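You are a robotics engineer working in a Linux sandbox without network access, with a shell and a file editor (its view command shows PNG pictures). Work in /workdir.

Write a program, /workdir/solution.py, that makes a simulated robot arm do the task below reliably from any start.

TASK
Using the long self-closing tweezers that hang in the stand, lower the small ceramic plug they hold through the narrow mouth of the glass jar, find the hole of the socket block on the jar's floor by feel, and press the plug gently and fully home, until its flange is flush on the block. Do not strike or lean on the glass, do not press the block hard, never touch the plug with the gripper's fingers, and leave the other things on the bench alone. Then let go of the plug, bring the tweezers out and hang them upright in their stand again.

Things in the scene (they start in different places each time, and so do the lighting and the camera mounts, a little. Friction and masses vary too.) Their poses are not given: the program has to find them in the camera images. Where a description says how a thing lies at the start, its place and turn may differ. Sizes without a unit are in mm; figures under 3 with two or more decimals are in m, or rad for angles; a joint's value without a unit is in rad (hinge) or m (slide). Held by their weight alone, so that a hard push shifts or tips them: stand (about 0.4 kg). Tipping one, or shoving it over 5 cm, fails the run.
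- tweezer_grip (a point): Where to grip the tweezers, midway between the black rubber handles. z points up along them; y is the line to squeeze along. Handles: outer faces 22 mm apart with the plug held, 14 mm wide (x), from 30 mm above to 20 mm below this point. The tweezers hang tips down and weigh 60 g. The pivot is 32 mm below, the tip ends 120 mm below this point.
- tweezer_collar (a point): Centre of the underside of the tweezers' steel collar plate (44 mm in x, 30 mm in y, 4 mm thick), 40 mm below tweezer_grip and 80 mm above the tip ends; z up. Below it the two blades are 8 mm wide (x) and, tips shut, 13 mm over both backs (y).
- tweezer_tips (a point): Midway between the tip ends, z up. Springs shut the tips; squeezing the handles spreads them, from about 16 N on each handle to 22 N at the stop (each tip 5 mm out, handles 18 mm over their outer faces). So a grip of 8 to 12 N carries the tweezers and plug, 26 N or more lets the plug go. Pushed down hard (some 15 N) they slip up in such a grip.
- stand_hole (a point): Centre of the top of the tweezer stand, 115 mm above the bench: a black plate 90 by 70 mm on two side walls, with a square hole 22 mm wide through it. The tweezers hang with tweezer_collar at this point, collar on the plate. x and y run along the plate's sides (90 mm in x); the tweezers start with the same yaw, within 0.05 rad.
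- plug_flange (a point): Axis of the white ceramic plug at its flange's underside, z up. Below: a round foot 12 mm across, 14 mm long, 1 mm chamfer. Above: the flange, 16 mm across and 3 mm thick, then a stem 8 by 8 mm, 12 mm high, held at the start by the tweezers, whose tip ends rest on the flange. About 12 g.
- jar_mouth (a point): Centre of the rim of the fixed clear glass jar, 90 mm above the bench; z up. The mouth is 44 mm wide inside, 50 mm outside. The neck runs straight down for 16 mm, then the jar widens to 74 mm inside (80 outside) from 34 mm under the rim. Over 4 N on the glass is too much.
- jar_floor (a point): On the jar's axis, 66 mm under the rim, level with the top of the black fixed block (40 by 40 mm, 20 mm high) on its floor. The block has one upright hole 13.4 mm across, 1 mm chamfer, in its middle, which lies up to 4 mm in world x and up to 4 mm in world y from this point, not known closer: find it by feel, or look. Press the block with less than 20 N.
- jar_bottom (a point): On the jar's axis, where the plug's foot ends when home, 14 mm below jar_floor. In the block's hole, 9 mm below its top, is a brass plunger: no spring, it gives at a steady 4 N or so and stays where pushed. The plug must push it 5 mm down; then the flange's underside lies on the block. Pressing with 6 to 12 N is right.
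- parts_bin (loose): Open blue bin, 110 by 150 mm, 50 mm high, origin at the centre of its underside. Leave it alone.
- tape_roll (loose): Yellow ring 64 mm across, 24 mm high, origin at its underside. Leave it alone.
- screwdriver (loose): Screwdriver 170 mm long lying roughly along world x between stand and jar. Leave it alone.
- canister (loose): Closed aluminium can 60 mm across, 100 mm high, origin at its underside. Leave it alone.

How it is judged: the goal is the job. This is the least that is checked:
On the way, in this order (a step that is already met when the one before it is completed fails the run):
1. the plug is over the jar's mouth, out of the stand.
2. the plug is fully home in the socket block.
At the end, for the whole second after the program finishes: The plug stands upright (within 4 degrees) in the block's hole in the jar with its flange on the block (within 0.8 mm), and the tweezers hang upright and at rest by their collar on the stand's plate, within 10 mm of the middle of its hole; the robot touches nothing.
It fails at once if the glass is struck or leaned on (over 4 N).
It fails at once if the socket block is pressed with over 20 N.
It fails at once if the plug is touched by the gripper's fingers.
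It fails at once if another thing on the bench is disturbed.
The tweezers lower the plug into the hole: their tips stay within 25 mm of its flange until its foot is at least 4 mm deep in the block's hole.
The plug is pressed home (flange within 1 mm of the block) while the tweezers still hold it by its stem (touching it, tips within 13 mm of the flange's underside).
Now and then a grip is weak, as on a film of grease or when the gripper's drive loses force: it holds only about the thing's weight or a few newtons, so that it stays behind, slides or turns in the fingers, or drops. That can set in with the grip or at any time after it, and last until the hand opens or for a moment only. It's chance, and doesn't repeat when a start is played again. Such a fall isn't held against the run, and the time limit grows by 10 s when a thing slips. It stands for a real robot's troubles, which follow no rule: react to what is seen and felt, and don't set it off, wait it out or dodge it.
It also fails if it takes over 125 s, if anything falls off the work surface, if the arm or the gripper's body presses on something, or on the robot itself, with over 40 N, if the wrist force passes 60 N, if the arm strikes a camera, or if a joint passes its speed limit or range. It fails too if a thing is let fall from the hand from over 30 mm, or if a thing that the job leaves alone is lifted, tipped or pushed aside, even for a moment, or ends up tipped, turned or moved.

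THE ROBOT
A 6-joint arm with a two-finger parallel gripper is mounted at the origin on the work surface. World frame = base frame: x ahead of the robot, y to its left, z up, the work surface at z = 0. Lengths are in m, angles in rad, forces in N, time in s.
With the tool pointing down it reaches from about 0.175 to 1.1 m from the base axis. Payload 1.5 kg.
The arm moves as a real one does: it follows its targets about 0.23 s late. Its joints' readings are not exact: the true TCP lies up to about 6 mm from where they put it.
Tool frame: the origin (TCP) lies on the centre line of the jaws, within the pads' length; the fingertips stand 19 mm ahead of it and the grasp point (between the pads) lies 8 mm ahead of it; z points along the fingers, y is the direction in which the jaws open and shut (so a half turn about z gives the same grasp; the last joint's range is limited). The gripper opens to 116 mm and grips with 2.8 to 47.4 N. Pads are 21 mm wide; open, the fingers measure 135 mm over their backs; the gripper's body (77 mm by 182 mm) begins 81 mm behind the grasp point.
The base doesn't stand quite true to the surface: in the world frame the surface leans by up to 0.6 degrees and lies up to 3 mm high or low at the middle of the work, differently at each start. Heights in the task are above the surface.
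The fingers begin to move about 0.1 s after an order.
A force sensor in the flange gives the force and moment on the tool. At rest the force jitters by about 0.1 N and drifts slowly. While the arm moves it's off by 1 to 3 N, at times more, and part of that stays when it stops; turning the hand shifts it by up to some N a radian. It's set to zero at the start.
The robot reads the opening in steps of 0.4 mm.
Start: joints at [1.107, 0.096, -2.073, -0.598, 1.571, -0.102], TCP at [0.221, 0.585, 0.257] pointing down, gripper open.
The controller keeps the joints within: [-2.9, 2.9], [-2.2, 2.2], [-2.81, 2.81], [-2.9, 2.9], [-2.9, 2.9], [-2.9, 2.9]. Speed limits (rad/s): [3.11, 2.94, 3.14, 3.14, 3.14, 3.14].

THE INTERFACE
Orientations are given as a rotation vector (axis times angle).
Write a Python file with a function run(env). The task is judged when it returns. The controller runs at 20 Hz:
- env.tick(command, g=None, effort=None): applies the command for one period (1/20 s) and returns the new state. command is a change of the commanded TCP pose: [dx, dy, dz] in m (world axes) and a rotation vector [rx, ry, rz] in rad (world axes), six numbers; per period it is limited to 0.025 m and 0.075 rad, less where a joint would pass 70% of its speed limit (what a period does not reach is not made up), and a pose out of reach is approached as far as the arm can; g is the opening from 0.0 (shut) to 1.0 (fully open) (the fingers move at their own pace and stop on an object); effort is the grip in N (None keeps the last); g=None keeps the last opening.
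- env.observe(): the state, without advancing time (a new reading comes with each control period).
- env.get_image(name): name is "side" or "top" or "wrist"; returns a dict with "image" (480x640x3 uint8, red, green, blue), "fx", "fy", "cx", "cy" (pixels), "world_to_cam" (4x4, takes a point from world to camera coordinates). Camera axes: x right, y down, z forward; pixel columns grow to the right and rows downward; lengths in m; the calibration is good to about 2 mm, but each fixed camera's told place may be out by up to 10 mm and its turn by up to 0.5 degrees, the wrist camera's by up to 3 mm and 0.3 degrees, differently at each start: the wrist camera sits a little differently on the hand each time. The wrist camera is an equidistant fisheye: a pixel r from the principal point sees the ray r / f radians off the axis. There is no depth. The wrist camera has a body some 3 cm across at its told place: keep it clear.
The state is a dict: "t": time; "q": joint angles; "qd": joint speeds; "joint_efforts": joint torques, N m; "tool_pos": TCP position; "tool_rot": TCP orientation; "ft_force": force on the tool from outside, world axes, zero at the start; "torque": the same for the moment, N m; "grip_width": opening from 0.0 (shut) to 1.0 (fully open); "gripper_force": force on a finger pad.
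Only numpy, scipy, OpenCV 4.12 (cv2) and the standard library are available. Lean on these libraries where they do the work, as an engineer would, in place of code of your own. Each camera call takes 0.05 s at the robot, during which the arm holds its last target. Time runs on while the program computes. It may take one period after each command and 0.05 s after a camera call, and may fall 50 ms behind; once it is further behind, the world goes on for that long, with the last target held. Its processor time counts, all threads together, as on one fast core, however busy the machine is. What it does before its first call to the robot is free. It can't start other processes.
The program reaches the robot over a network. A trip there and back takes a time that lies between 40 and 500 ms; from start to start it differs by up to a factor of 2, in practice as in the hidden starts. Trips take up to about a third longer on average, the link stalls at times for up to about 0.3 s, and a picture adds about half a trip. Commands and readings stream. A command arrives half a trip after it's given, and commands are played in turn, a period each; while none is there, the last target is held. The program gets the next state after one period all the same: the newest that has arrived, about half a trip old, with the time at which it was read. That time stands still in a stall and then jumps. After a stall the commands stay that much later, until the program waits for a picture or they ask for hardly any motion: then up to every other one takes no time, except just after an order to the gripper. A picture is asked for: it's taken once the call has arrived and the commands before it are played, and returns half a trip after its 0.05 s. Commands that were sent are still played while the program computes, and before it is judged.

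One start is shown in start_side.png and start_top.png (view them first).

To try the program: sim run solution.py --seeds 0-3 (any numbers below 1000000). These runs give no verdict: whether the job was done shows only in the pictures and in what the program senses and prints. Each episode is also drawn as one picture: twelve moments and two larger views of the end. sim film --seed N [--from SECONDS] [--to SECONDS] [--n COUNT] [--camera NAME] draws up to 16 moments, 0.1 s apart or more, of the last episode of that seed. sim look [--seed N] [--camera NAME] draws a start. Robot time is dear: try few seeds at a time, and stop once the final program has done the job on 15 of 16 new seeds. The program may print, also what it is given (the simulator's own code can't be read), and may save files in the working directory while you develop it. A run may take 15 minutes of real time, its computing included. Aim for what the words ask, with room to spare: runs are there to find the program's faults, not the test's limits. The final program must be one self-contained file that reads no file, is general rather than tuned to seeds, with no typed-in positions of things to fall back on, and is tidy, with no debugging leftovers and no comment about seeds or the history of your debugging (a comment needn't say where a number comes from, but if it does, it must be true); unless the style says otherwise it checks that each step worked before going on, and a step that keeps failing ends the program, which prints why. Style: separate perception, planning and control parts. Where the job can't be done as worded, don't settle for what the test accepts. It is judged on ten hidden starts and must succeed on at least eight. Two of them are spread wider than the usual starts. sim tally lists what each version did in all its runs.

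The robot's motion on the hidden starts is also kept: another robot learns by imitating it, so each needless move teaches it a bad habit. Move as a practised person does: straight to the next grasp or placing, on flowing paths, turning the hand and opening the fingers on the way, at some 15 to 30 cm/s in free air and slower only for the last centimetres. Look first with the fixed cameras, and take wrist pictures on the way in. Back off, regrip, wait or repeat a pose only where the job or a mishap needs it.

View /workdir/start_side.png

View /workdir/start_top.png

```bash
cd /workdir; ls -la; sim --help; sim run --help; sim look --help; sim film --help; nproc; python3 -V
```

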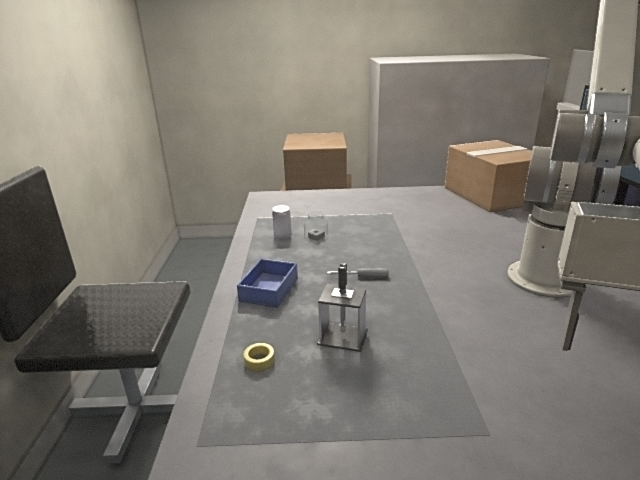

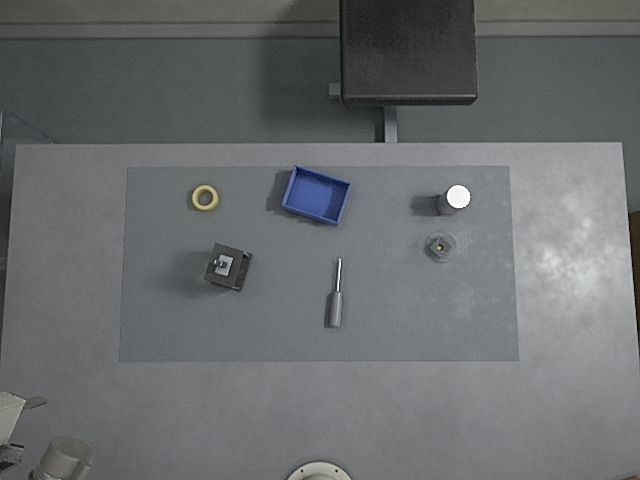

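```text
total 764
drwxr-xr-x  3 agent agent   4096 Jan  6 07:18 .
drwxr-xr-x 23 root  root    4096 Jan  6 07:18 ..
drwxr-xr-x  2 agent agent   4096 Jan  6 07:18 pics
-rw-r--r--  1 agent agent 384211 Jan  1  1970 start_side.png
-rw-r--r--  1 agent agent 381982 Jan  1  1970 start_top.png
usage: sim [-h] {run,look,film,tally} ...

positional arguments:
  {run,look,film,tally}

options:
  -h, --help            show this help message and exit
usage: sim run [-h] [--seeds SEEDS] [--film] program

positional arguments:
  program

options:
  -h, --help     show this help message and exit
  --seeds SEEDS
  --film
usage: sim look [-h] [--seed SEED] [--camera CAMERA]

options:
  -h, --help       show this help message and exit
  --seed SEED
  --camera CAMERA
usage: sim film [-h] [--seed SEED] [--from START] [--to STOP] [--n N]
                [--camera CAMERA]

options:
  -h, --help       show this help message and exit
  --seed SEED
  --from START
  --to STOP
  --n N
  --camera CAMERA
4
Python 3.13.15
```

```bash
cd /workdir; mkdir -p dev; cat > dev/probe0.py <<'E'
import numpy as np, pickle, time, os
def run(env):
    s=env.observe(); print(s)
    d={}
    for n in ("top","side","wrist"):
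        d[n]=env.get_image(n); print(n,env.observe()['t'],{k:v for k,v in d[n].items() if k!='image'})
    d['s']=s
    pickle.dump(d,open('/workdir/dev/p0_%d.pkl'%int(time.time()*1000),'wb'))
E
sim run dev/probe0.py --seeds 0; for i in 1 2 3; do sim look --seed $i; done; sim look --seed 1 --camera wrist; ls pics dev; sim tally
```

```text
seed 0: ran (2.53 s)
  peaks (forces smoothed over 0.04 s; joint_speed as a share of its limit): {'wrist_N': 0.03, 'joint_speed': 0.0}
  printed:
    {'t': 0.0, 'q': array([ 1.10648809,  0.09600822, -2.0738042 , -0.59747056,  1.57080238,
           -0.10253143]), 'qd': array([ 3.35284642e-04, -7.57484592e-05, -8.42964901e-04, -1.65155570e-04,
           -9.29390251e-04, -3.95883626e-04]), 'joint_efforts': array([-1.48609074e-02, -2.04968950e+01,  2.06714488e+01, -2.36576719e+00,
           -5.07479447e-03,  3.45925867e-03]), 'tool_pos': array([0.22106103, 0.58413674, 0.25670251]), 'tool_rot': array([ 2.58423412e+00,  1.78513172e+00, -2.13229596e-03]), 'ft_force': array([0., 0., 0.]), 'torque': array([-6.13475600e-05, -8.63179768e-04,  5.22146419e-04]), 'gripper_force': 0.0, 'grip_width': 1.0008274435442166}
    top 0.2667 {'fx': 495.20046347354446, 'fy': 495.20046347354446, 'cx': 313.2043696465384, 'cy': 243.93196488375744, 'world_to_cam': array([[-0.01016866, -0.99994041, -0.00397074,  0.00243173],
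           [-0.99053874,  0.01061637, -0.13682211,  0.62678391],
           [ 0.13685611,  0.00254188, -0.99058768,  1.17312738],
           [ 0.        ,  0.        ,  0.        ,  1.        ]])}
    side 0.7083 {'fx': 446.75561477651956, 'fy': 446.75561477651956, 'cx': 320.3643331927169, 'cy': 242.6454223047021, 'world_to_cam': array([[-0.99957003, -0.02017905,  0.02127364,  0.61440454],
           [-0.02788204,  0.42957814, -0.90259914,  0.1167562 ],
           [ 0.00907491, -0.9028042 , -0.42995607,  1.18598975],
           [ 0.        ,  0.        ,  0.        ,  1.        ]])}
    wrist 1.1167 {'fx': 371.64829954431775, 'fy': 371.64829954431775, 'cx': 321.70656204604944, 'cy': 241.34654156458487, 'world_to_cam': array([[ 9.35024008e-01, -3.54584236e-01, -3.51421088e-04,
             7.12927828e-03],
           [-3.43412556e-01, -9.05810680e-01,  2.48142759e-01,
             5.71860276e-01],
           [-8.83058316e-02, -2.31898755e-01, -9.68723411e-01,
             5.78253191e-01],
           [ 0.00000000e+00,  0.00000000e+00,  0.00000000e+00,
             1.00000000e+00]])}
1 run
picture: /workdir/pics/look_1.png
picture: /workdir/pics/look_2.png
picture: /workdir/pics/look_3.png
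picture: /workdir/pics/look_4.png
dev:
p0_1799219914227.pkl
probe0.py

pics:
look_1.png
look_2.png
look_3.png
look_4.png
version 1, dev/probe0.py: 1 runs, on seeds 0; peak wrist force 0 N, highest fall 0 mm, largest shift of a thing to be left alone 0 mm
The program as it stands hasn't run.
```

View /workdir/pics/look_1.png

View /workdir/pics/look_2.png

View /workdir/pics/look_4.png

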